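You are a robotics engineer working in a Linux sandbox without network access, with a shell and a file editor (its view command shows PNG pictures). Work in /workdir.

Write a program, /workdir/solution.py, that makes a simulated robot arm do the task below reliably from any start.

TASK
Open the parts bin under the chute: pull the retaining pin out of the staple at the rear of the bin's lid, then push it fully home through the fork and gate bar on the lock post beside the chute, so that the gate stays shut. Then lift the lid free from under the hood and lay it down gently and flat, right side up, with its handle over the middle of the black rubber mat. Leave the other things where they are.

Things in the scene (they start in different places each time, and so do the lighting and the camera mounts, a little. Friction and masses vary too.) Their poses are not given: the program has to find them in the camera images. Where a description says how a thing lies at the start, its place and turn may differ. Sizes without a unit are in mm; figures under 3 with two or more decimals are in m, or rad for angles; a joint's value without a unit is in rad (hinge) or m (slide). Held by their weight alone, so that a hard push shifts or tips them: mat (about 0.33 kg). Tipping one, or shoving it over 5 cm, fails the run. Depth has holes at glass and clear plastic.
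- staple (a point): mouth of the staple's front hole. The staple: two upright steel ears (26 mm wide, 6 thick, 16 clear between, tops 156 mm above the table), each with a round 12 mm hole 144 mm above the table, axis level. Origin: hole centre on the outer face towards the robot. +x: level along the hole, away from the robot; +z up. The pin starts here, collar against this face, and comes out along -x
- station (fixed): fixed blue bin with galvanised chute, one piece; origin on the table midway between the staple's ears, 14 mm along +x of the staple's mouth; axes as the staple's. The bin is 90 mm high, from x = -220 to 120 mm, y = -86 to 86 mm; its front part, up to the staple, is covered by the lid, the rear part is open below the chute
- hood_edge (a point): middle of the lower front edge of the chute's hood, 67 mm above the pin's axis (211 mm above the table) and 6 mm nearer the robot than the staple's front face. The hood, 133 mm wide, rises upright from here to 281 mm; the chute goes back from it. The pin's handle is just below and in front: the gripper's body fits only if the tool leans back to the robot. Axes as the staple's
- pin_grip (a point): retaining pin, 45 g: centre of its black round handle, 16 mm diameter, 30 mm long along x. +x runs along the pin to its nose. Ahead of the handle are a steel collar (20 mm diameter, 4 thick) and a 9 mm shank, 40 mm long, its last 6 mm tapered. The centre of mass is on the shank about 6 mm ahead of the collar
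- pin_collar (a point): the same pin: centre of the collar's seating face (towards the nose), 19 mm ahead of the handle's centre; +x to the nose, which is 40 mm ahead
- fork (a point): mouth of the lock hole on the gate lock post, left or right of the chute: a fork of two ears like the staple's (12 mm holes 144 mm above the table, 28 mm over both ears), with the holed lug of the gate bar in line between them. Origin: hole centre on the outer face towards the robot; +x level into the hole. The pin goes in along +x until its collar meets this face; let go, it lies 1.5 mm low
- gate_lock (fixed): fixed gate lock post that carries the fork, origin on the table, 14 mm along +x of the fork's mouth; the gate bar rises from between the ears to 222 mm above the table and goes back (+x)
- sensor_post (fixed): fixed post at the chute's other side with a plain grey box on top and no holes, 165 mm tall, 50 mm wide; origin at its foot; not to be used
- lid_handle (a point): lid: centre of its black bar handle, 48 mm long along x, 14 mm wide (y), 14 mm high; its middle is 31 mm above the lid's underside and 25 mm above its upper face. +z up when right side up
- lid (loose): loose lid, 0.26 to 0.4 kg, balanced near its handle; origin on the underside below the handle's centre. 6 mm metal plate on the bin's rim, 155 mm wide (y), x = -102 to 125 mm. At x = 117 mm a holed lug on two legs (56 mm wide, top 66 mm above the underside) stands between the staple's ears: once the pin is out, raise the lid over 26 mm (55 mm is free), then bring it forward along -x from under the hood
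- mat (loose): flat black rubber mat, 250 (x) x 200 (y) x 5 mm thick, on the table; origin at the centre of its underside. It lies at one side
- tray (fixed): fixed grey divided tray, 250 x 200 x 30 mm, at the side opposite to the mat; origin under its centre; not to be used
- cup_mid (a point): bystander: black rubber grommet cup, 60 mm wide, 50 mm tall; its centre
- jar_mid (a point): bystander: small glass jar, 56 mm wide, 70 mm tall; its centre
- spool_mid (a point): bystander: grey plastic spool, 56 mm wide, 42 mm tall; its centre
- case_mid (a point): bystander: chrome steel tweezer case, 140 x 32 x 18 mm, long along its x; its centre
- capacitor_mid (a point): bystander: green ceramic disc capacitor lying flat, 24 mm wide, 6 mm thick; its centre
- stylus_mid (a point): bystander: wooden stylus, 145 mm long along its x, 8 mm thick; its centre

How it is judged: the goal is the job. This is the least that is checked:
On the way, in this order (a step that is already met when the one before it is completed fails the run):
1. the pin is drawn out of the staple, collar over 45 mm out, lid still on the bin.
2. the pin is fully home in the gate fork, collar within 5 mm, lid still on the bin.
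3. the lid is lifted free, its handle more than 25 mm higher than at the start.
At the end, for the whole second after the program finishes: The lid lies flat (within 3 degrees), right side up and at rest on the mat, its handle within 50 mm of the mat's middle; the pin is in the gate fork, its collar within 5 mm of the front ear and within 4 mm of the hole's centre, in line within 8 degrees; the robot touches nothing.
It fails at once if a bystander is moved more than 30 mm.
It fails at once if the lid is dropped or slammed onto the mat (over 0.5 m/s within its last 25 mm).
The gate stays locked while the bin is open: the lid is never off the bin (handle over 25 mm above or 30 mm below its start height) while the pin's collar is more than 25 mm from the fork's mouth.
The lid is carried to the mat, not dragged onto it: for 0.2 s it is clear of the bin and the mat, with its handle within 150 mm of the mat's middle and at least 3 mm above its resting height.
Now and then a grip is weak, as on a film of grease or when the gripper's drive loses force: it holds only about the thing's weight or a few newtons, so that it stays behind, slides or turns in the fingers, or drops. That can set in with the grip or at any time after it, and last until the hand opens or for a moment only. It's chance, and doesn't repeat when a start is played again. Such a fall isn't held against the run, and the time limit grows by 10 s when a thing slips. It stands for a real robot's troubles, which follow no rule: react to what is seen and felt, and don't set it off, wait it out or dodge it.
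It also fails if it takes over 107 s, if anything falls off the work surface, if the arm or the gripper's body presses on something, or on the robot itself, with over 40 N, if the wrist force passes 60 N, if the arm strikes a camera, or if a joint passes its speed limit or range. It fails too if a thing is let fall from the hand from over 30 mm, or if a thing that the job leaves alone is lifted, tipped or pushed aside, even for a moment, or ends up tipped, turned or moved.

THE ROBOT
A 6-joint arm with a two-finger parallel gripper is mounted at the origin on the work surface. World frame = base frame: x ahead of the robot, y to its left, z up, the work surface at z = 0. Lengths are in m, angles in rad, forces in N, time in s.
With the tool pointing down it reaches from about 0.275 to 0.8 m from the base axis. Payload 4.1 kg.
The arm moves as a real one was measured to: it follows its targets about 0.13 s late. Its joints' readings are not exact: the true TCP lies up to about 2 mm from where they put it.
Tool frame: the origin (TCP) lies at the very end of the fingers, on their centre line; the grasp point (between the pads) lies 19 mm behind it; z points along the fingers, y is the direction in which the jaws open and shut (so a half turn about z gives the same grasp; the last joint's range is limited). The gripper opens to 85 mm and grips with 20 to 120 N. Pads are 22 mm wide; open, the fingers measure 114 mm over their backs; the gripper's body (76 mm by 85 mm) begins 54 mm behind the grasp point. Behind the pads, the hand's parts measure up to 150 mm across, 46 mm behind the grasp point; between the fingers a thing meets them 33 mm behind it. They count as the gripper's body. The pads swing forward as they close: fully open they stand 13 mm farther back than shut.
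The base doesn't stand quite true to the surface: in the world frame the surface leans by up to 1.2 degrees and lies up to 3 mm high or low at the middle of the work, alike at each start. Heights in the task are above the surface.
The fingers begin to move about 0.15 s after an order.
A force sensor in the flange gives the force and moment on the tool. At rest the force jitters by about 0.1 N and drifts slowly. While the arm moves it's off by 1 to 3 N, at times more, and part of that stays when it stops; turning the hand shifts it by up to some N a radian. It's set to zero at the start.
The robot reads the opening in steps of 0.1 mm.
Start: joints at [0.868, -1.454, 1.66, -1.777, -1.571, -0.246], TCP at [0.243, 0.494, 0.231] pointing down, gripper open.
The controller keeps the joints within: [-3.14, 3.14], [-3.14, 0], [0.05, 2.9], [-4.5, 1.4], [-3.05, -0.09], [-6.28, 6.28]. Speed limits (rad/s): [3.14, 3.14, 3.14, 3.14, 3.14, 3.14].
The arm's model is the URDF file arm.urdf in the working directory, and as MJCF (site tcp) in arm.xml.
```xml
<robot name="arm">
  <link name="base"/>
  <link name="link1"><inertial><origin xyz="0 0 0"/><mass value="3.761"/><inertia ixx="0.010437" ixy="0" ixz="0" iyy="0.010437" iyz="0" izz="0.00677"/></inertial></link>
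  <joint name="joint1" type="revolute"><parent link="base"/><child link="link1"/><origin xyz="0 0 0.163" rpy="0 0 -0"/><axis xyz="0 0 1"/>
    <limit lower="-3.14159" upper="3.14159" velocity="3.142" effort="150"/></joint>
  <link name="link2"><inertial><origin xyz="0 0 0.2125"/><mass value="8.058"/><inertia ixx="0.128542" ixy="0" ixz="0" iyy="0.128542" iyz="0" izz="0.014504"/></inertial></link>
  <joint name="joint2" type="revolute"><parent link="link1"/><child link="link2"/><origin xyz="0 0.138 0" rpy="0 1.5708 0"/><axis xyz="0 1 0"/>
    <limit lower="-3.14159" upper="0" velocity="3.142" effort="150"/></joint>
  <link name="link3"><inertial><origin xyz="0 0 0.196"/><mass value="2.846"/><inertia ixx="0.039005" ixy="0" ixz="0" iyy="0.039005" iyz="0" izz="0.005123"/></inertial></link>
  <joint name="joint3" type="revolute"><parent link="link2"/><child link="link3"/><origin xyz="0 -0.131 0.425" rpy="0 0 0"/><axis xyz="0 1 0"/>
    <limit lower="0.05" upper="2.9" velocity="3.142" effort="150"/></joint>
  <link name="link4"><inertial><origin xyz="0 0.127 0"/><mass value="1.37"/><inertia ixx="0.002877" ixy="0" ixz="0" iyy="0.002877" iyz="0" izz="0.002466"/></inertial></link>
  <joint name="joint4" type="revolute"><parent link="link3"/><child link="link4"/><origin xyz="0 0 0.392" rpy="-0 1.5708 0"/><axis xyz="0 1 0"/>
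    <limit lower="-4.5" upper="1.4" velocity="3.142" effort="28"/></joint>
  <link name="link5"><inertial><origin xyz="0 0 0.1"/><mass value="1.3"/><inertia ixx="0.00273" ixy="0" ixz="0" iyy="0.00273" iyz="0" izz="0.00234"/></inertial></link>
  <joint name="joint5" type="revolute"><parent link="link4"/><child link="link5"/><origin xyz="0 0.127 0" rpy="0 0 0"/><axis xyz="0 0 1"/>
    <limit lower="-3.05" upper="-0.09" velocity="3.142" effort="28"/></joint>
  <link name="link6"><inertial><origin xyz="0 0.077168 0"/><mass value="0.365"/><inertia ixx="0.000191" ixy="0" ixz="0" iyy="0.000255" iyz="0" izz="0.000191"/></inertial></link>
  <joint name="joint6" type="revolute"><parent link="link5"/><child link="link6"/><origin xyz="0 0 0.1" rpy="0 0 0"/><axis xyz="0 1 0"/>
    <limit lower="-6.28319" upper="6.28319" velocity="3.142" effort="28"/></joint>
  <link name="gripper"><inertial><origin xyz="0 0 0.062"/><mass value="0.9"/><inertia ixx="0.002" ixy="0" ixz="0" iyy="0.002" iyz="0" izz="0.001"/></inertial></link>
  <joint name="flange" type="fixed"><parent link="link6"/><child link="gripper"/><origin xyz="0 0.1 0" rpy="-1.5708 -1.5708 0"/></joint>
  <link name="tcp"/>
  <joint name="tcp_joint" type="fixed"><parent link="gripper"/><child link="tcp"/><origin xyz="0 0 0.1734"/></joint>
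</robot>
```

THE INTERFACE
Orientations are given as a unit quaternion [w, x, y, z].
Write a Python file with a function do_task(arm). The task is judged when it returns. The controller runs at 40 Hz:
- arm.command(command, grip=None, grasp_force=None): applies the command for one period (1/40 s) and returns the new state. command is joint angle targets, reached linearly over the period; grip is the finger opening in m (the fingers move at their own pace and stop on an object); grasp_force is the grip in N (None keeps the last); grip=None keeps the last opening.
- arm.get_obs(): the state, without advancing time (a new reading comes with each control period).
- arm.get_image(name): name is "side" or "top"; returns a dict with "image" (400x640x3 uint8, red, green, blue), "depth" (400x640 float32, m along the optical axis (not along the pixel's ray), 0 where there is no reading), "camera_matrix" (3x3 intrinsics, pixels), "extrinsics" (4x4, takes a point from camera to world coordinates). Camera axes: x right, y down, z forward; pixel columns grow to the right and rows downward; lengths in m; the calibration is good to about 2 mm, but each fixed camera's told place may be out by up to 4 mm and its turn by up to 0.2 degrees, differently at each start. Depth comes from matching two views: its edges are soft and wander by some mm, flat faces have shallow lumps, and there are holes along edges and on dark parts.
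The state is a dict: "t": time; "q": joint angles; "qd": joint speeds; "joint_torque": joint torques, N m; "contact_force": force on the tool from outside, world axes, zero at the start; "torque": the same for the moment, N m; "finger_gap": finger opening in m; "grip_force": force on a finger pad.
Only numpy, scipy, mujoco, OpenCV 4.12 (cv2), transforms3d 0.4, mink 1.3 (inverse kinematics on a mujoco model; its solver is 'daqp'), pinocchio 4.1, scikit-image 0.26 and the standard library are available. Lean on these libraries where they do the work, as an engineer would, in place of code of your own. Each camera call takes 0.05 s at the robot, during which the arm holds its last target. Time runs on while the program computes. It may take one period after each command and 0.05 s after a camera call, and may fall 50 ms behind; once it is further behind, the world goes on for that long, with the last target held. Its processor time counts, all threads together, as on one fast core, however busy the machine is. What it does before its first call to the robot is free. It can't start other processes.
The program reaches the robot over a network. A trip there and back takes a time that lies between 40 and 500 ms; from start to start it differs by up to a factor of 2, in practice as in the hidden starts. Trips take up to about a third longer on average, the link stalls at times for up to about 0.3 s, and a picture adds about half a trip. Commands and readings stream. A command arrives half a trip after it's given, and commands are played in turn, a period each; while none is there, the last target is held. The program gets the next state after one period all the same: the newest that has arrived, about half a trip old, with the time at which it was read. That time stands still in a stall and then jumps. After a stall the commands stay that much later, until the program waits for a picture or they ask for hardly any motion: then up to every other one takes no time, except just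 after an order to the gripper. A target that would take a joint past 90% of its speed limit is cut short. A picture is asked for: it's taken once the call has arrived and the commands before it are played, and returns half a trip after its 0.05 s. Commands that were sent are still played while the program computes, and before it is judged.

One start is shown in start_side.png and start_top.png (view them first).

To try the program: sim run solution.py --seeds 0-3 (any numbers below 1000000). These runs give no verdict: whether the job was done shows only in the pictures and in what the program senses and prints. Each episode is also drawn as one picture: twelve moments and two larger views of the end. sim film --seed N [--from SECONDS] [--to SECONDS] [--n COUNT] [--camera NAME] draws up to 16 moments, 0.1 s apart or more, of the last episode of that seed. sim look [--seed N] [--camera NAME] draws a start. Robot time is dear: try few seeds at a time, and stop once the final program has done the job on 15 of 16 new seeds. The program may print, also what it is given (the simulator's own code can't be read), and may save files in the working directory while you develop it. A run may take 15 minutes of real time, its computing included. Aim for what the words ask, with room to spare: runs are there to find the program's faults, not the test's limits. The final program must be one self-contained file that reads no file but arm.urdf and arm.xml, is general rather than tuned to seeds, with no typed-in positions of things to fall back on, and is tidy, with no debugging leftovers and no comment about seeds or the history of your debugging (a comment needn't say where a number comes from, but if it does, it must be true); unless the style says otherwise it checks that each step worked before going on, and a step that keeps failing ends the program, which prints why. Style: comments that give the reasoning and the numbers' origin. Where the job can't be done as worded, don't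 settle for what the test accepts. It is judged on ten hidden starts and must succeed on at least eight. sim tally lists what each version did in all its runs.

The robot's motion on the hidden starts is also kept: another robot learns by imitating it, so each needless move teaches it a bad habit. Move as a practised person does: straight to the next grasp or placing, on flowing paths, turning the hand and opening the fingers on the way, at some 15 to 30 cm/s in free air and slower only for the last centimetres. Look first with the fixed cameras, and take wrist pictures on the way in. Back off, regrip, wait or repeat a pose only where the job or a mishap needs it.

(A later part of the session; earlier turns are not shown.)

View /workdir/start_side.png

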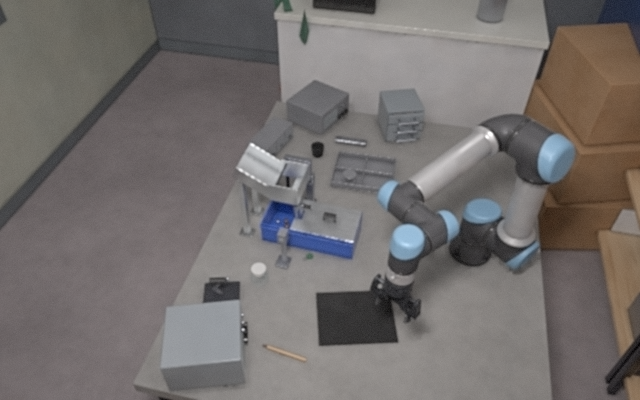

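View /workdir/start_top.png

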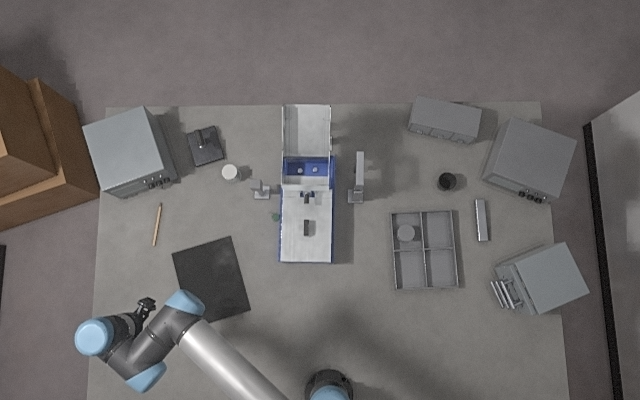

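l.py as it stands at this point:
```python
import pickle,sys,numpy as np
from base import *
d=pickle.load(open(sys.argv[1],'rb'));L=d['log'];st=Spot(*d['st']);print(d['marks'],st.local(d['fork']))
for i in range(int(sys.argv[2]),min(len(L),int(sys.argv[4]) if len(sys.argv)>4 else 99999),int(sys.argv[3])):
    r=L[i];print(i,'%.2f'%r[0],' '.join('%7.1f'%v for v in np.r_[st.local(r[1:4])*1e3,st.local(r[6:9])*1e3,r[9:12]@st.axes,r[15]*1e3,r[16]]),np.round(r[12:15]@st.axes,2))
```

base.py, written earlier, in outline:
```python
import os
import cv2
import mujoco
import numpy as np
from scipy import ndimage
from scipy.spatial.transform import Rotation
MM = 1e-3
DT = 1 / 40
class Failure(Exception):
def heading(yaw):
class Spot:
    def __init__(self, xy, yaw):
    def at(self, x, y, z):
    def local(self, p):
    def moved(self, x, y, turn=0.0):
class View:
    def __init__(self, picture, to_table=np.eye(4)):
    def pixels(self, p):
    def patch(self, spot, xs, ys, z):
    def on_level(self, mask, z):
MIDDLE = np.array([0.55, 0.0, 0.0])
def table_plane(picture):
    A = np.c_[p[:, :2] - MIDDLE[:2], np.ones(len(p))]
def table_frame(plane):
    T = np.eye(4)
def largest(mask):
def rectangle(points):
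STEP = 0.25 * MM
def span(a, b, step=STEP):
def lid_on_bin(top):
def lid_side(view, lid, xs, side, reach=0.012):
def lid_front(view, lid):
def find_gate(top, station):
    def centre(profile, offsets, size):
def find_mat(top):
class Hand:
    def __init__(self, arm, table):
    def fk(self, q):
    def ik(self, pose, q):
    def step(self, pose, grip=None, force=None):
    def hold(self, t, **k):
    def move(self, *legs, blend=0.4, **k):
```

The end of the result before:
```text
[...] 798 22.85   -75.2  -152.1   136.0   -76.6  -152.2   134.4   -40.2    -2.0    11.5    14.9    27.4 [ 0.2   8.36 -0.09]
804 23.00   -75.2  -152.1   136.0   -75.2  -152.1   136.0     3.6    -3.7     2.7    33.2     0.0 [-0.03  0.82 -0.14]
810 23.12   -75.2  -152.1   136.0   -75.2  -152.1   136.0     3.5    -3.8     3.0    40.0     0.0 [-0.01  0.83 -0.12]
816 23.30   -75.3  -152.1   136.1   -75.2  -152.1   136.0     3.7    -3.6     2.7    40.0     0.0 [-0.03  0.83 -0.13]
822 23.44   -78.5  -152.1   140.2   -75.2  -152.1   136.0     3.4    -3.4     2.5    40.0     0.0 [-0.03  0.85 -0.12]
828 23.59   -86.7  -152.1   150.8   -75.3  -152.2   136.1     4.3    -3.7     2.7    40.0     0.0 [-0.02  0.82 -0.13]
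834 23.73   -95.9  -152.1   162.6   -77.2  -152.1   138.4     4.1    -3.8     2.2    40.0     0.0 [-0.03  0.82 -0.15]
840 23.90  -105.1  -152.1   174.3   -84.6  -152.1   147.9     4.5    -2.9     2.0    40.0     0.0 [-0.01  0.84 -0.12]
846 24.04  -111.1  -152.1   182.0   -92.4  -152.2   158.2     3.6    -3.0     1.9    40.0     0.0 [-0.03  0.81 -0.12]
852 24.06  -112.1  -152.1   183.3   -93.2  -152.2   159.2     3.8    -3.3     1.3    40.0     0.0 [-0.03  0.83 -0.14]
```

```bash
cd /workdir; python3 l.py data/e34068816.pk 130 12; cat > p.py <<'E'
import pickle,sys,numpy as np,cv2
rows=[]
for f in sys.argv[1:]:
  d=pickle.load(open(f,'rb'));P=d['pics']
  rows.append(np.hstack([cv2.resize(p['image'][150:250,295:415,::-1],None,fx=4,fy=4,interpolation=cv2.INTER_CUBIC) for p in P[2::2]]))
  rows.append(np.hstack([cv2.resize(p['image'][135:235,270:390,::-1],None,fx=4,fy=4,interpolation=cv2.INTER_CUBIC) for p in P[3::2]]))
cv2.imwrite('a.png',np.vstack(rows))
E
python3 p.py data/e34582601.pk data/e34068816.pk
```

View /workdir/a.png

View /workdir/pics/film_8_0.png

```text
[147, 286, 556, 698] [-0.01064192 -0.15469766  0.        ]
130 3.82   -34.0     0.0   134.5   -41.2    -0.0   143.7    -2.0    -0.7     0.8    45.0     0.0 [ 0.04  0.98 -0.03]
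142 4.77   -34.0     0.0   134.5   -34.0     0.0   134.5    -1.5    -0.8     0.6    45.0     0.0 [ 0.04  1.   -0.03]
154 5.07   -34.0     0.0   134.5   -34.0    -0.0   134.5    -1.7    -1.3     0.4    45.0     0.0 [ 0.03  0.99 -0.03]
166 5.35   -34.0     0.0   134.5   -34.0     0.0   134.5    -1.4    -0.9     0.7    25.5     0.0 [ 0.02  0.98 -0.03]
178 5.65   -34.0     0.0   134.5   -34.1    -1.1   134.6    -9.8    -9.4     3.8    15.2    20.3 [-1.83  2.01 -1.67]
190 5.97   -34.0     0.0   134.5   -34.1    -1.1   134.6    -9.8    -9.8     4.2    15.2    20.3 [-1.82  2.02 -1.66]
202 6.27   -34.0     0.0   134.5   -34.1    -1.1   134.6    -9.5    -9.6     4.3    15.2    20.3 [-1.82  2.01 -1.67]
214 6.57   -34.0    -0.9   134.5   -34.1    -1.1   134.6   -10.0    -9.4     4.2    15.2    20.3 [-1.85  2.02 -1.66]
226 6.85   -34.0    -0.9   134.5   -34.1    -1.5   134.6    -8.4    -6.2     4.2    15.2    19.8 [-1.05  1.82 -0.99]
238 7.16   -34.0    -1.3   134.5   -34.0    -1.5   134.6    -8.9    -5.8     3.8    15.2    19.8 [-1.01  1.8  -0.94]
250 7.44   -34.0    -1.3   134.5   -34.0    -1.6   134.6    -8.0    -4.1     3.9    15.2    19.6 [-0.66  1.75 -0.64]
262 7.75   -34.0    -1.5   134.5   -34.0    -1.7   134.6    -8.0    -3.5     3.4    15.2    19.5 [-0.57  1.69 -0.57]
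274 8.07   -34.0    -1.6   134.5   -34.0    -1.8   134.6    -7.3    -2.6     3.3    15.2    19.4 [-0.45  1.65 -0.47]
286 8.37   -34.0    -1.6   134.5   -34.0    -1.8   134.6    -7.1    -2.4     3.2    15.2    19.4 [-0.38  1.61 -0.4 ]
298 8.66   -34.0    -0.5   134.5   -34.0    -1.8   134.6    -7.0    -2.8     3.1    15.2    19.4 [-0.43  1.64 -0.44]
310 8.96   -34.0     0.7   134.5   -34.0    -1.4   134.6    -8.5    -7.9     3.5    15.2    20.0 [-1.52  1.85 -1.39]
322 9.26   -34.0     1.4   134.5   -34.1    -1.0   134.6   -10.1   -13.4     3.8    15.2    21.1 [-2.67  2.14 -2.38]
334 9.56   -34.0     1.4   134.5   -34.1    -0.6   134.6   -11.6   -17.7     4.3    15.2    22.2 [-3.46  2.36 -3.06]
346 9.87   -34.0     0.8   134.5   -34.1    -0.6   134.6   -11.7   -17.4     4.3    15.2    22.2 [-3.45  2.35 -3.05]
358 10.17   -34.0    -0.4   134.5   -34.1    -0.9   134.6   -10.4   -14.0     4.0    15.2    21.5 [-2.71  2.16 -2.43]
370 10.45   -34.0    -1.6   134.5   -34.1    -1.3   134.6    -8.6    -8.5     3.1    15.2    20.2 [-1.56  1.87 -1.44]
382 10.76   -34.0    -2.8   134.5   -34.1    -1.8   134.6    -6.7    -2.6     2.4    15.2    19.4 [-0.38  1.6  -0.38]
394 11.06   -34.0    -4.0   134.5   -34.1    -2.6   134.4    -2.3    -0.9    -0.5    15.2    19.3 [0.09 1.31 0.02]
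406 11.36   -34.0    -4.6   134.5   -34.1    -3.9   134.3    -2.5    -1.0    -0.6    15.2    19.3 [0.09 1.29 0.01]
418 11.66   -34.0    -4.6   134.5   -34.1    -4.4   134.4    -3.0     0.4     0.3    15.2    19.3 [0.33 1.28 0.24]
430 11.97   -34.0    -3.7   134.5   -34.1    -4.4   134.4    -2.8     0.5    -0.0    15.2    19.3 [0.33 1.27 0.24]
442 12.27   -34.0    -2.5   134.5   -34.1    -3.8   134.4    -2.2    -1.4    -0.3    15.2    19.4 [-0.02  1.33 -0.08]
454 12.55   -34.0    -1.6   134.5   -34.1    -2.7   134.4    -2.4    -1.8    -0.8    15.2    19.4 [-0.01  1.32 -0.08]
466 12.87   -34.0    -1.6   134.5   -34.1    -2.0   134.4    -4.9    -4.3     1.3    15.2    19.8 [-0.63  1.52 -0.6 ]
478 13.16   -33.5    -1.6   134.5   -34.1    -1.9   134.4    -5.2    -4.4     0.8    15.2    19.8 [-0.65  1.52 -0.61]
490 13.46   -32.3    -1.6   134.5   -33.9    -2.0   134.3   -16.7    -5.4     5.4    15.2    20.6 [-0.77  3.26 -0.73]
502 13.77   -32.0    -1.6   134.5   -33.3    -2.2   134.1   -42.3    -7.1    15.0    15.2    22.3 [-1.29  6.9  -1.28]
514 14.06   -32.0    -1.6   134.5   -32.8    -2.2   134.1   -37.1    -7.5    13.1    15.2    21.9 [-1.27  6.23 -1.25]
526 14.36   -33.0    -1.6   134.5   -32.8    -2.2   134.1   -35.9    -7.2    12.8    15.2    21.8 [-1.24  6.06 -1.22]
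538 14.66   -34.0    -1.6   134.5   -33.2    -2.3   134.4    -6.7    -5.9     1.8    15.2    19.6 [-1.11  1.85 -1.02]
550 14.97   -34.0    -1.6   134.5   -33.8    -2.0   134.8    -0.5    -4.3     0.9    15.2    19.5 [-0.63  0.55 -0.63]
562 15.27   -34.8    -1.6   134.5   -33.8    -2.0   134.8    -0.4    -4.2     1.0    15.2    19.5 [-0.63  0.56 -0.64]
574 15.56   -47.1    -1.6   134.5   -34.7    -2.0   134.8    -0.7    -4.1     1.2    15.2    19.5 [-0.61  0.54 -0.61]
586 15.87   -62.1    -1.6   134.5   -46.3    -1.9   134.7    -0.6    -2.7     1.2    15.2    19.5 [-0.46  0.66 -0.5 ]
598 16.16   -77.1    -1.6   134.5   -60.8    -1.8   134.7    -0.9    -2.7     0.1    15.2    19.5 [-0.34  0.76 -0.39]
610 16.47   -85.9    -1.6   134.5   -76.0    -1.6   134.5    -0.7    -1.7    -0.8    15.0    19.5 [ 0.05  1.08 -0.01]
622 16.76   -86.0    -1.6   134.5   -85.4    -1.6   134.5    -1.4    -1.6    -0.7    15.0    19.5 [ 0.04  1.1  -0.02]
634 17.76   -85.9    -5.4   134.5   -86.0    -1.6   134.4    -0.5    -1.0    -0.5    15.0    19.5 [ 0.03  1.07 -0.01]
646 18.07   -85.1   -44.7   134.9   -86.0    -4.8   134.5    -1.0    -0.0    -0.0    15.0    19.5 [0.12 1.08 0.05]
658 18.38   -84.1   -89.7   135.4   -85.1   -41.2   134.8    -0.9    -0.6    -0.2    15.0    19.5 [ 0.05  1.07 -0.04]
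670 18.68   -83.1  -134.6   135.8   -84.1   -87.3   135.2    -0.6    -0.3    -0.3    15.0    19.5 [ 0.05  1.07 -0.03]
682 18.97   -82.6  -156.2   136.0   -83.1  -129.7   135.6    -1.3     0.2    -1.2    15.0    19.5 [ 0.03  1.07 -0.06]
694 19.28   -82.6  -156.3   136.0   -82.7  -154.8   135.9    -1.5    -0.4    -0.5    15.0    19.5 [ 0.03  1.08 -0.05]
706 20.24   -80.2  -156.3   136.0   -82.6  -156.2   136.0    -1.5    -0.5    -0.8    15.0    19.5 [ 0.04  1.06 -0.04]
718 20.53   -76.9  -156.3   136.0   -80.3  -156.3   135.9    -1.3    -0.6    -1.0    15.0    19.5 [ 0.07  1.07 -0.02]
730 20.82   -73.6  -156.3   136.0   -77.3  -156.3   135.9    -2.3    -0.9    -0.3    15.0    19.5 [ 0.04  1.07 -0.05]
742 21.14   -70.3  -156.3   136.0   -73.9  -156.3   135.9    -1.9    -0.6    -0.9    15.0    19.5 [ 0.05  1.06 -0.05]
754 21.43   -67.0  -156.3   136.0   -70.7  -156.3   135.9    -1.6    -0.9    -0.8    15.0    19.5 [ 0.05  1.06 -0.03]
766 21.73   -63.7  -156.3   136.0   -67.3  -156.3   135.9    -1.9    -1.0    -0.3    15.0    19.5 [ 0.    1.1  -0.07]
778 22.04   -60.4  -156.3   136.0   -64.1  -156.7   135.9    -4.1    -4.8    -0.5    15.0    19.9 [-0.69  1.47 -0.8 ]
790 22.34   -57.1  -156.3   136.0   -60.7  -156.9   136.0    -2.4    -5.8    -0.1    15.0    20.0 [-0.97  1.18 -1.05]
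802 22.63   -53.8  -156.3   136.0   -57.5  -156.9   136.0    -3.0    -6.2    -0.3    15.0    20.0 [-1.05  1.24 -1.12]
814 22.94   -50.5  -156.3   136.0   -54.1  -157.0   136.0    -2.9    -6.4    -0.2    15.0    20.0 [-1.11  1.25 -1.18]
826 23.24   -47.2  -156.3   136.0   -50.8  -157.0   136.0    -3.2    -6.8    -0.3    15.0    20.0 [-1.18  1.25 -1.22]
838 23.52   -43.9  -156.3   136.0   -47.8  -157.1   136.0    -3.4    -7.1    -0.0    15.0    20.0 [-1.22  1.25 -1.25]
850 23.82   -40.6  -156.3   136.0   -44.4  -157.1   136.0    -3.3    -7.6    -0.1    15.0    20.0 [-1.28  1.27 -1.3 ]
862 24.14   -37.3  -156.3   136.0   -41.0  -157.2   136.0    -2.8    -7.3     0.1    15.0    20.0 [-1.37  1.28 -1.34]
874 24.43   -34.0  -156.3   136.0   -37.8  -157.2   136.0    -3.2    -8.2    -0.4    15.0    20.0 [-1.46  1.3  -1.41]
886 24.74   -30.7  -156.3   136.0   -34.6  -157.3   136.0    -3.3    -8.6    -0.2    15.0    20.0 [-1.5   1.31 -1.46]
898 25.03   -27.4  -156.3   136.0   -31.4  -157.3   136.0    -3.4    -8.8    -0.5    15.0    19.9 [-1.59  1.35 -1.5 ]
910 25.33   -25.7  -156.3   136.0   -29.4  -157.6   135.2   -33.7    -9.4     6.7    15.2    21.7 [-1.52  6.19 -1.45]
922 25.64   -25.7  -156.3   136.0   -27.1  -157.7   135.2   -45.0    -8.0    11.9    15.2    26.5 [-1.49  7.97 -1.44]
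934 25.93   -25.7  -156.3   136.0   -27.0  -157.7   135.2   -45.5    -7.9    12.3    15.2    27.4 [-1.43  8.06 -1.43]
946 26.23   -25.7  -156.3   136.0   -27.0  -157.7   135.2   -45.5    -8.1    12.4    15.2    27.4 [-1.45  8.06 -1.42]
958 26.54   -25.7  -156.3   136.0   -25.7  -156.3   136.0    -2.0    -1.2    -0.7    40.0     0.0 [ 0.04  0.99 -0.03]
970 26.84   -29.0  -156.3   140.2   -25.7  -156.3   136.0    -1.6    -1.5    -0.6    40.0     0.0 [ 0.05  1.   -0.04]
982 27.14   -46.5  -156.3   162.6   -29.1  -156.3   140.1    -1.0    -0.7    -1.6    40.0     0.0 [ 0.06  0.98 -0.03]
994 27.44   -61.7  -156.3   182.0   -45.5  -156.3   161.4    -1.7    -1.3    -1.0    40.0     0.0 [ 0.05  0.98 -0.03]
```

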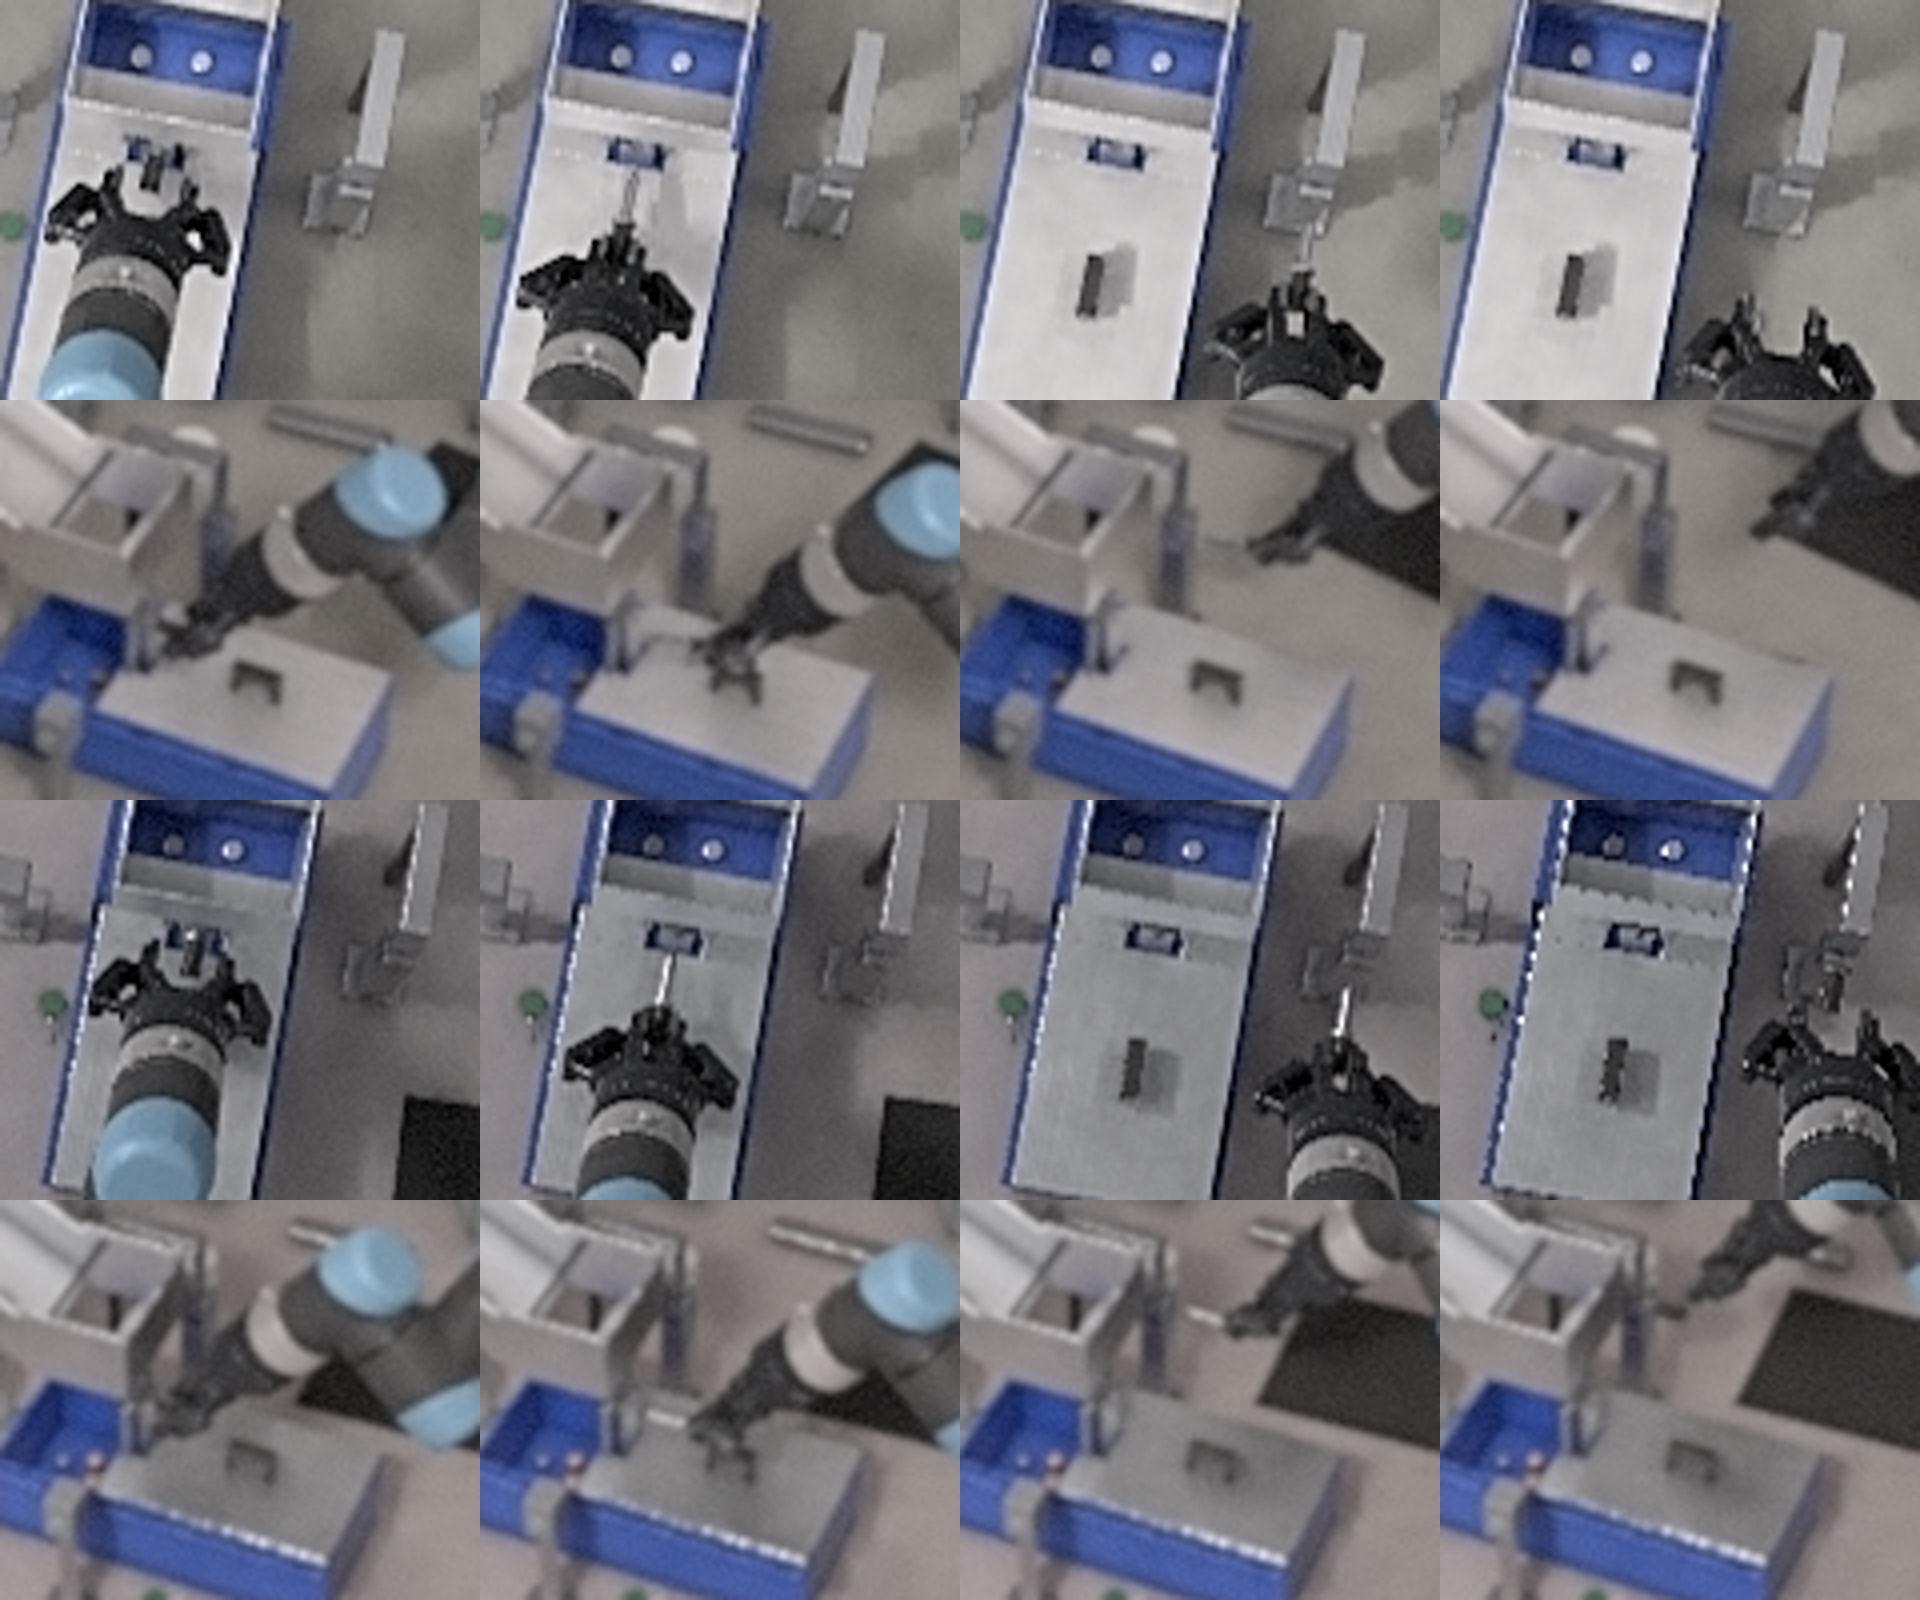

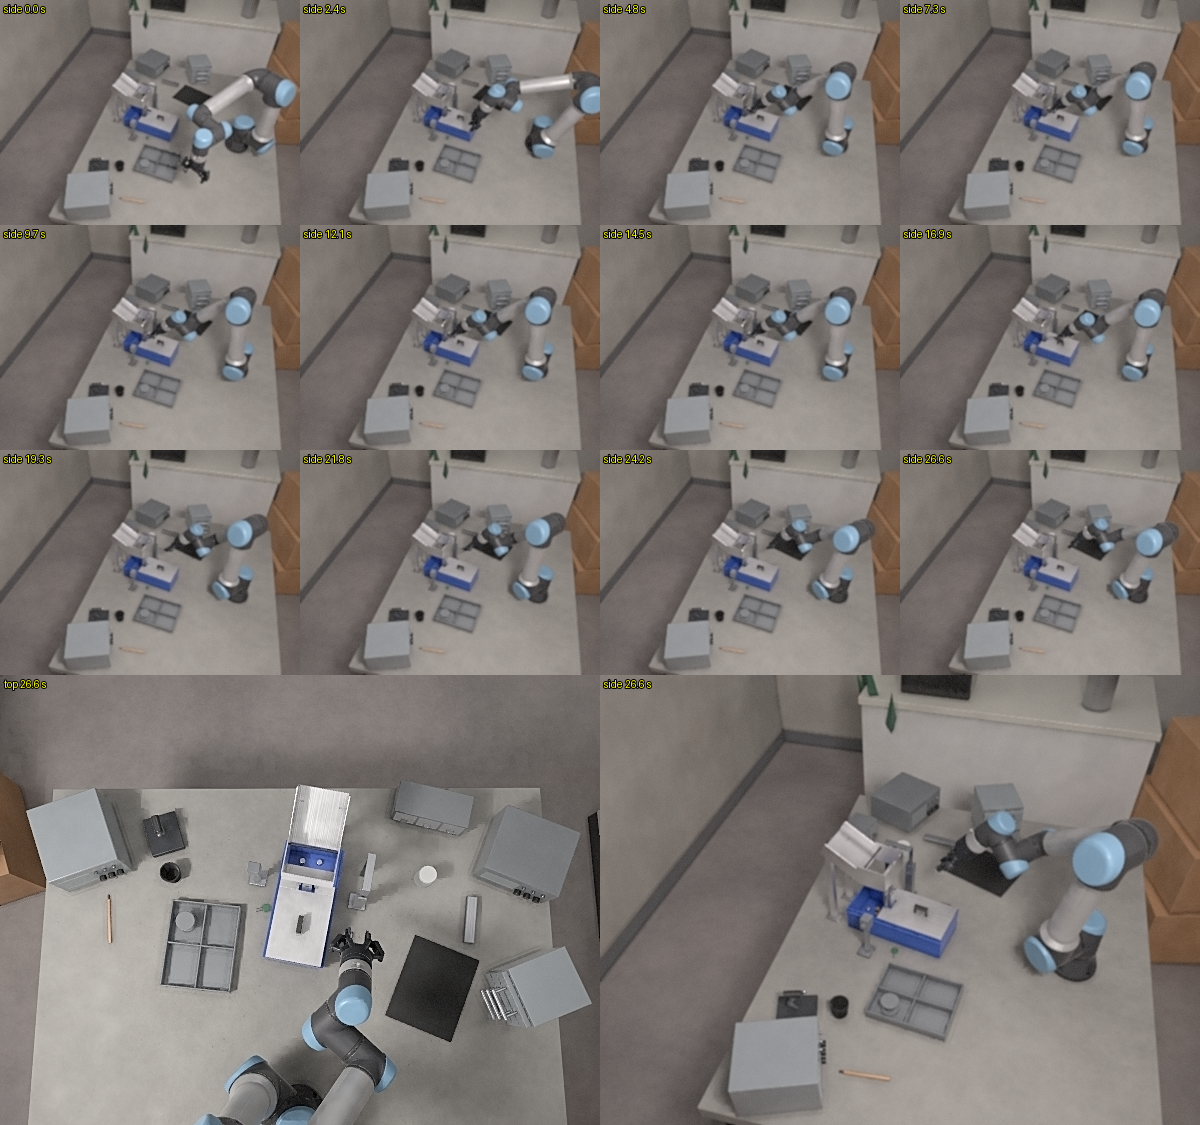

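```bash
cd /workdir; cat > p2.py <<'E'
import pickle,sys,numpy as np,cv2
from base import *
np.set_printoptions(precision=0,suppress=True,linewidth=220)
rows=[]
for f in sys.argv[1:]:
  d=pickle.load(open(f,'rb'));P=d['pics'];st=Spot(*d['st']);fork=Spot(d['fork'],st.yaw)
  row=[];row2=[]
  for k,sp in ((2,st.moved(-.014,0)),(4,st.moved(-.014,0)),(6,fork),(8,fork)):
    for c,r in ((0,row),(1,row2)):
      v=View(P[k+c],np.linalg.inv(table_frame(table_plane(P[c]))))
      xs=np.arange(.02,-.1,-.0004);ys=np.arange(.04,-.04,-.0004)
      if c==0: uv=v.pixels(sp.at(xs[:,None],ys[None],.1425)).astype(np.float32);val=v.points[...,2]
      else: uv=v.pixels(sp.at(xs[:,None],0,.1425+ys[None])).astype(np.float32);val=sp.local(v.points)[...,1]+.1425
      r.append(np.clip(cv2.remap(v.rgb,uv,None,cv2.INTER_CUBIC)[...,::-1]*1.3,0,255).astype(np.uint8))
      h=cv2.remap(val.astype(np.float32),uv,None,cv2.INTER_NEAREST)
      im=cv2.applyColorMap(np.clip(np.nan_to_num(h-.08)/.1*255,0,255).astype(np.uint8),cv2.COLORMAP_TURBO);im[np.isnan(h)]=255;r.append(im)
      if c==0 and k in(4,6): print(k);print(h[40:220:8,76:130:8].T*1e3)
  rows+=[np.hstack(row),np.hstack(row2)]
cv2.imwrite('a.png',np.vstack(rows))
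E
python3 p2.py data/e34582601.pk data/e34068816.pk; sim film --seed 0 --from 24.6 --to 26.2 --n 8 --camera top
```

View /workdir/a.png

```text
4
[[134. 106. 101.  91.  91.  95.  93.  97. 102. 102.  94. 102. 105.  96. 104. 102. 100. 114. 127. 136. 123. 133. 144.]
 [128. 117.  97.  89.  96.  90.  95. 103. 100. 114. 108. 112. 114. 113. 117. 122. 116. 129. 136. 148. 140. 137. 145.]
 [134. 116. 100.  95.  94. 100. 117. 119. 131. 132. 113. 127. 132. 133. 130. 128. 137. 146. 143. 141.  nan 145. 150.]
 [136. 119. 101.  92.  92.  97. 115. 127. 130. 139. 127. 131. 135. 127. 122. 116. 135. 143. 145. 133. 134. 145. 146.]
 [141. 126.  91.  83.  92. 104. 122. 121. 117. 118. 104. 125. 122. 113. 108. 102. 115. 125. 125. 116.  nan  nan  nan]
 [124. 114.  97.  95.  91.  94. 106. 110. 108. 100.  94. 110. 106. 105.  98.  90. 105.  nan  nan  nan 101. 133.  nan]
 [ nan 106.  99.  90.  90.  96.  95. 103. 101. 100.  96.  97. 101.  93.  89.  95.  97. 103.  92.  95.  98. 122. 141.]]
6
[[140. 125. 124.  96.  81.  61.  42.  48.  43.  64.  nan  nan  34.  21.  27.  43.  nan  68. 100. 104.  nan 135. 148.]
 [142. 135. 112. 103.  82.  nan  93.  85.  90. 105. 119. 124.  nan  nan  nan  nan 114. 129. 129. 140. 138. 148. 148.]
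 [149. 138. 118. 103.  90.  83.  95. 113. 121. 123. 112. 109. 122. 124. 121. 126. 126. 134. 145. 149. 140. 146. 146.]
 [143. 134. 123. 102.  84.  62.  64. 110. 107.  nan  nan  nan  nan  nan  nan 106. 110. 132. 149. 143. 139. 146. 146.]
 [151. 142. 122. 101.  78.  44.  28.  nan  nan  nan  12.  14.  18.  nan  nan  nan  nan  nan 133. 136. 128. 138. 144.]
 [150. 134. 126. 101.  27.  10.   6.   2.  10.  10.   2.  -3.  -2.  21.  19.  18.  25.  50.  nan  96.  nan 115. 139.]
 [ nan  nan  65.  26.  11.   3.  -1.   4.   4.  -3.  -1.  -4.   2.  -3.   4.   2.   6.   8.  19.  nan  46.  nan  nan]]
4
[[ nan 127. 118.  90.  85.  85.  84.  87.  91.  nan  90.  89.  92.  94.  96.  93.  96. 104. 121. 134.  nan 141. 146.]
 [168. 148. 137. 100.  98.  84.  93.  91.  91.  89.  92.  94.  93. 101. 101.  97. 104. 115. 132. 143. 143. 148. 145.]
 [167. 151. 141. 122. 106. 102.  89. 102. 105. 101.  98. 103. 120. 130. 114. 118. 129. 142. 145. 146.  nan 151. 151.]
 [159. 146. 132. 122.  97.  96. 120. 130. 136. 114. 116. 134. 136. 139. 136. 139. 131. 145. 149. 146. 152. 149. 152.]
 [158. 144. 138. 113. 106. 106. 123. 129. 139. 124. 134. 134. 137. 133. 127. 137. 131. 131. 135. 140. 144. 146. 150.]
 [161. 147. 132. 120. 102. 103. 114. 127. 126. 136. 138. 130. 122. 115. 110. 122. 120. 114. 117. 133. 137. 146. 152.]
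 [164. 150. 139. 125. 107. 101.  99. 105. 107. 126. 123. 108. 103.  96.  99. 102. 102.  99. 109. 123. 127. 148. 149.]]
6
[[122. 117. 121. 113. 105.  90.  82.  59.  43.  32.  17.  17.  19.   0.   5.   3.   5.  15.  nan  nan  nan 108. 126.]
 [141. 129. 132. 126. 115. 104.  82.  65.  52.  39.  37.  nan  nan  nan  26.  nan  nan  nan  nan  nan 112. 132. 140.]
 [149. 137. 139. 132. 111. 104.  94.  95.  70.  68.  nan 110. 124. 127.  nan  nan  nan 125. 139. 144. 133. 149. 152.]
 [152. 144. 148. 133. 120. 107.  95. 116. 120. 119. 130. 129.  nan  nan 137. 138. 133. 129. 135. 140. 150. 147. 148.]
 [155. 144. 142. 122. 109.  95.  94. 101. 132. 122.  nan  nan  nan  nan  nan  nan  nan  nan  nan  nan 144. 146. 140.]
 [150. 151. 136. 131. 113.  91.  74.  48.  98.  nan  42.  26.  14.  15.  nan  nan  nan  30.  nan  nan  nan 135. 140.]
 [153. 149. 141. 126. 108.  78.  33.  19.  38.  32.  13.   7.   5.  -1.  -5.   9.   8.   0.   7.  nan  44. 109. 137.]]
picture: /workdir/pics/part_0_0.png
```

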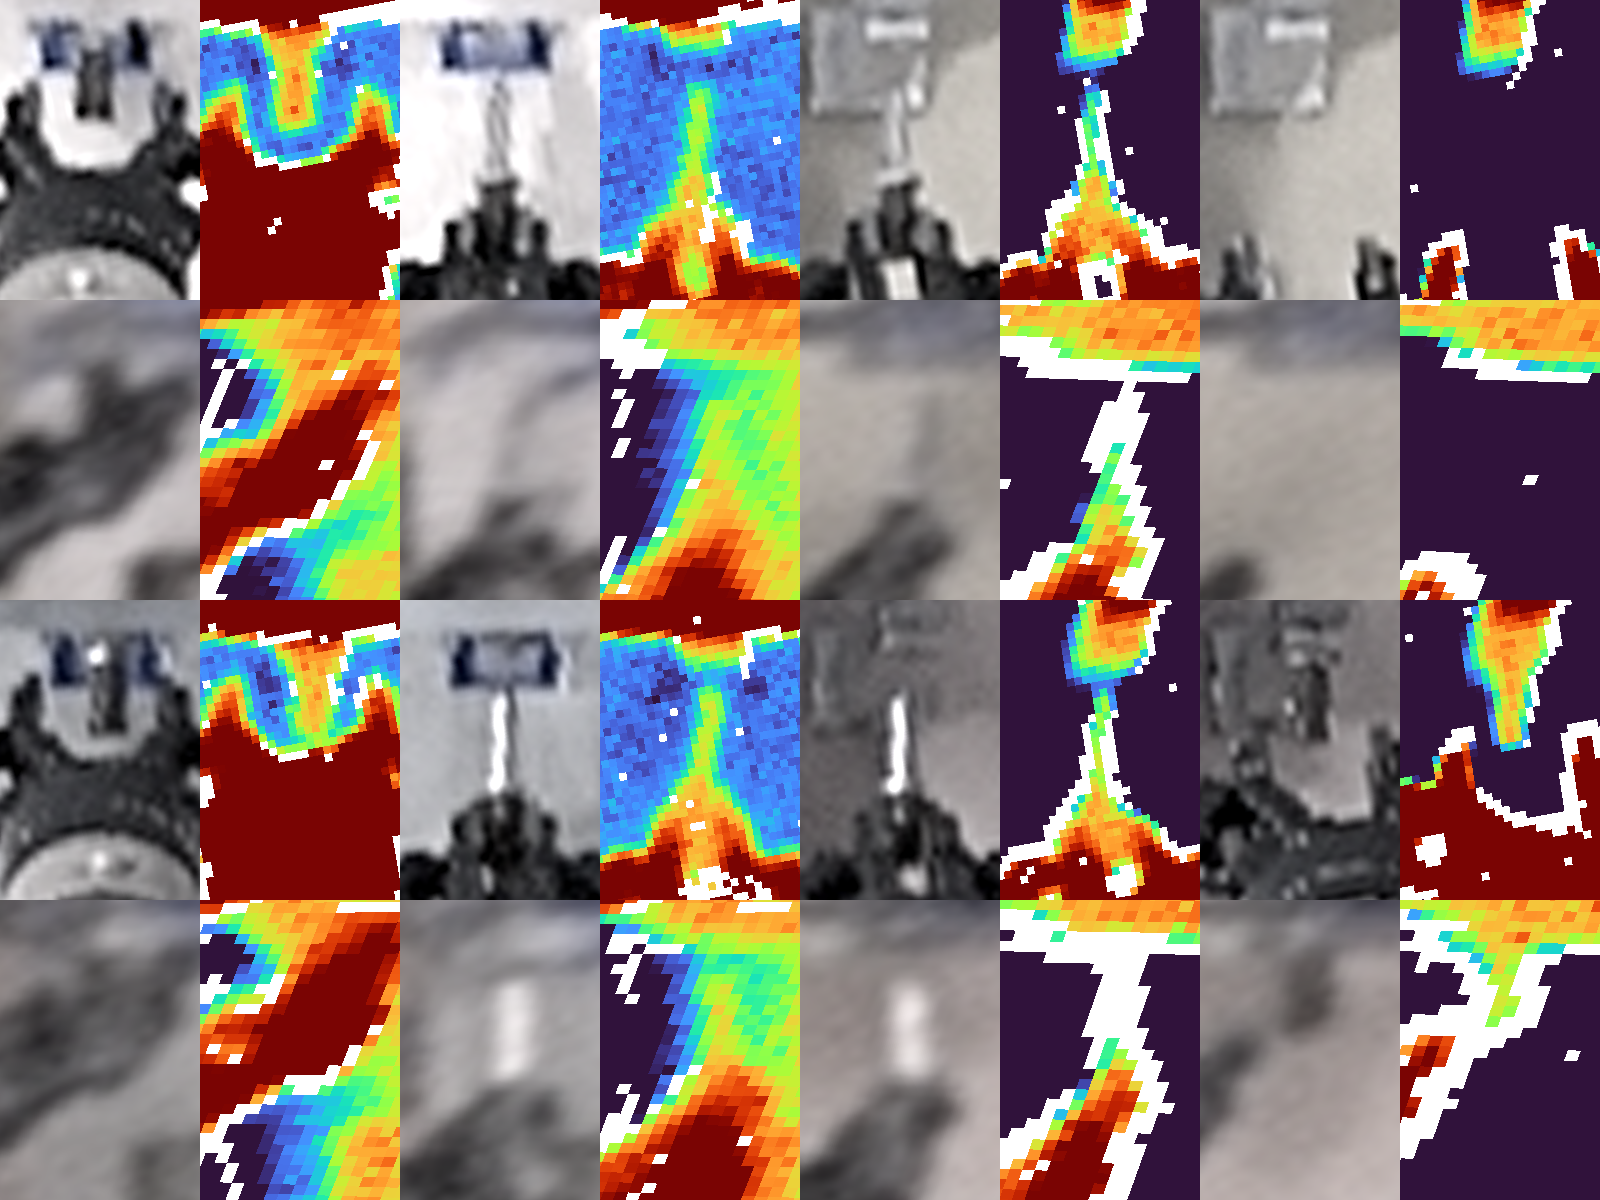

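View /workdir/pics/part_0_0.png

```bash
cd /workdir; cat > t2.py <<'E'
from base import *
import pickle,time
np.set_printoptions(precision=1,suppress=True,linewidth=200)
tcp=np.array([.2425,.4935,.2315]);tl=[]
for s in range(6):
  d=pickle.load(open(f'data/s{s}.pk','rb'));out=[]
  for n in ('top','side'):
   for i in range(2):
    v=View(d[n][i]);r,g,b=np.moveaxis(v.rgb,2,0)
    blue=(b>1.25*r)&(b>g)&(b>40)
    m=largest(blue&(np.linalg.norm(v.points-tcp-[0,0,.32],axis=2)<.07))
    lab,_=ndimage.label(blue);m=lab==np.bincount(lab[m]).argmax()
    m=ndimage.binary_fill_holes(m)
    out+=[*(v.on_level(m,tcp[2]+.32).mean(0)-tcp)[:2]*1e3,np.nanpercentile(v.points[m][:,2],70)*1e3-231.5]
   c=v.pixels(tcp+[0,0,.32]).astype(int);a=v.rgb.copy();a[m^ndimage.binary_erosion(m)]=255
   tl.append(cv2.resize(a[c[1]-30:c[1]+30,c[0]-30:c[0]+30,::-1],None,fx=4,fy=4,interpolation=0))
  print(s,np.array(out),(np.array(out[6:8])-out[0:2]))
cv2.imwrite('a.png',np.vstack([np.hstack(tl[::2]),np.hstack(tl[1::2])]))
E
python3 t2.py
```

View /workdir/a.png

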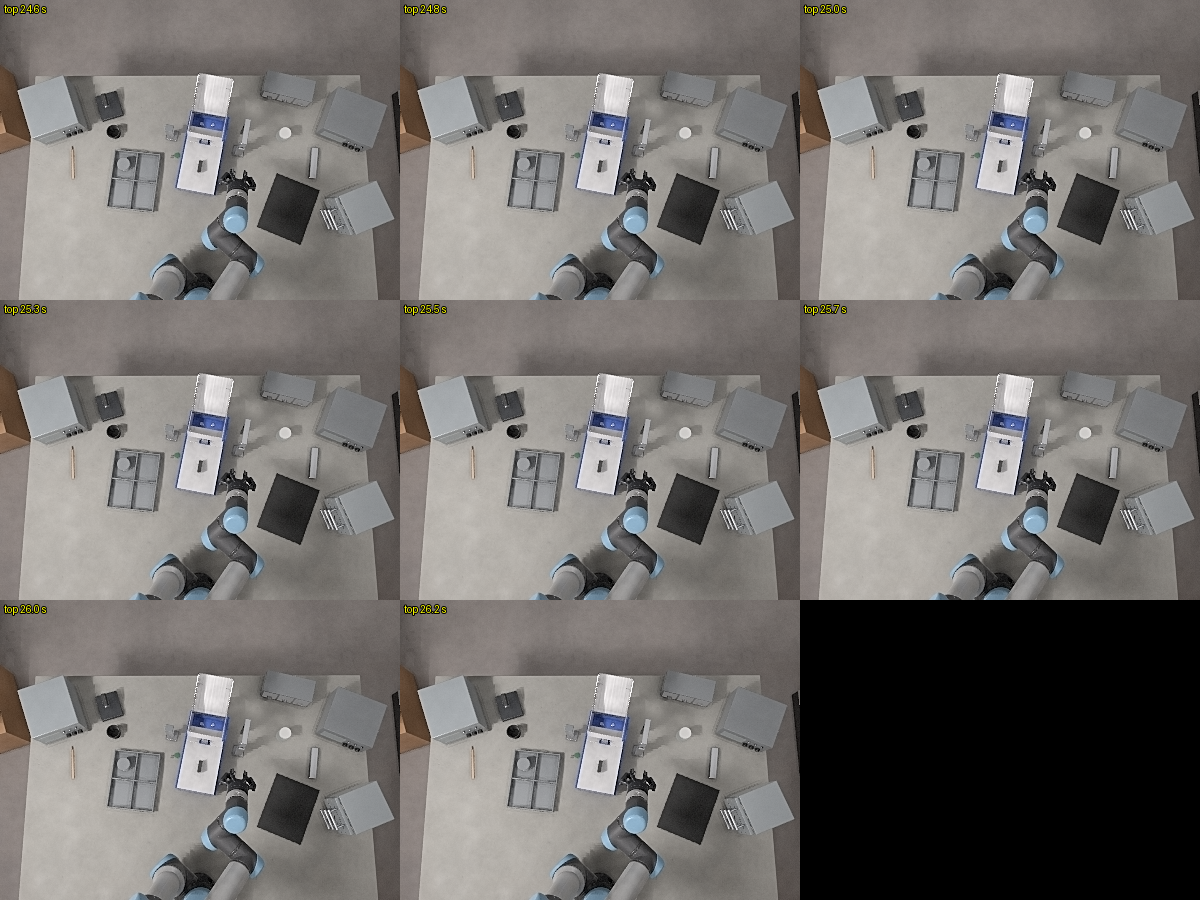

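```text
0 [  5.6 -12.1 330.6   5.6 -11.8 330.9  -2.9  15.9 326.1  -3.   15.8 325.9] [-8.5 28. ]
1 [ -1.4  -1.3 333.   -1.4  -1.2 332.4  -3.8  12.5 329.8  -3.8  12.6 328.8] [-2.3 13.8]
2 [  3.5  -5.5 333.5   3.4  -5.4 333.5   4.2  20.5 328.2   3.8  20.6 327.9] [ 0.7 26. ]
3 [ -0.7  -8.3 330.7  -0.7  -8.2 330.7  -3.2  13.  334.1  -3.3  13.1 334.1] [-2.5 21.4]
4 [ -1.6  -8.5 327.9  -1.7  -8.5 327.9  -1.7   3.2 326.4  -1.5   3.7 325.9] [-0.1 11.6]
5 [  0.6  -5.9 331.9   0.6  -5.9 332.   -1.3  14.4 330.8  -1.2  14.4 331. ] [-1.9 20.3]
[ WARN:0@0.716] global loadsave.cpp:1063 imwrite_ Unsupported depth image for selected encoder is fallbacked to CV_8U.
```

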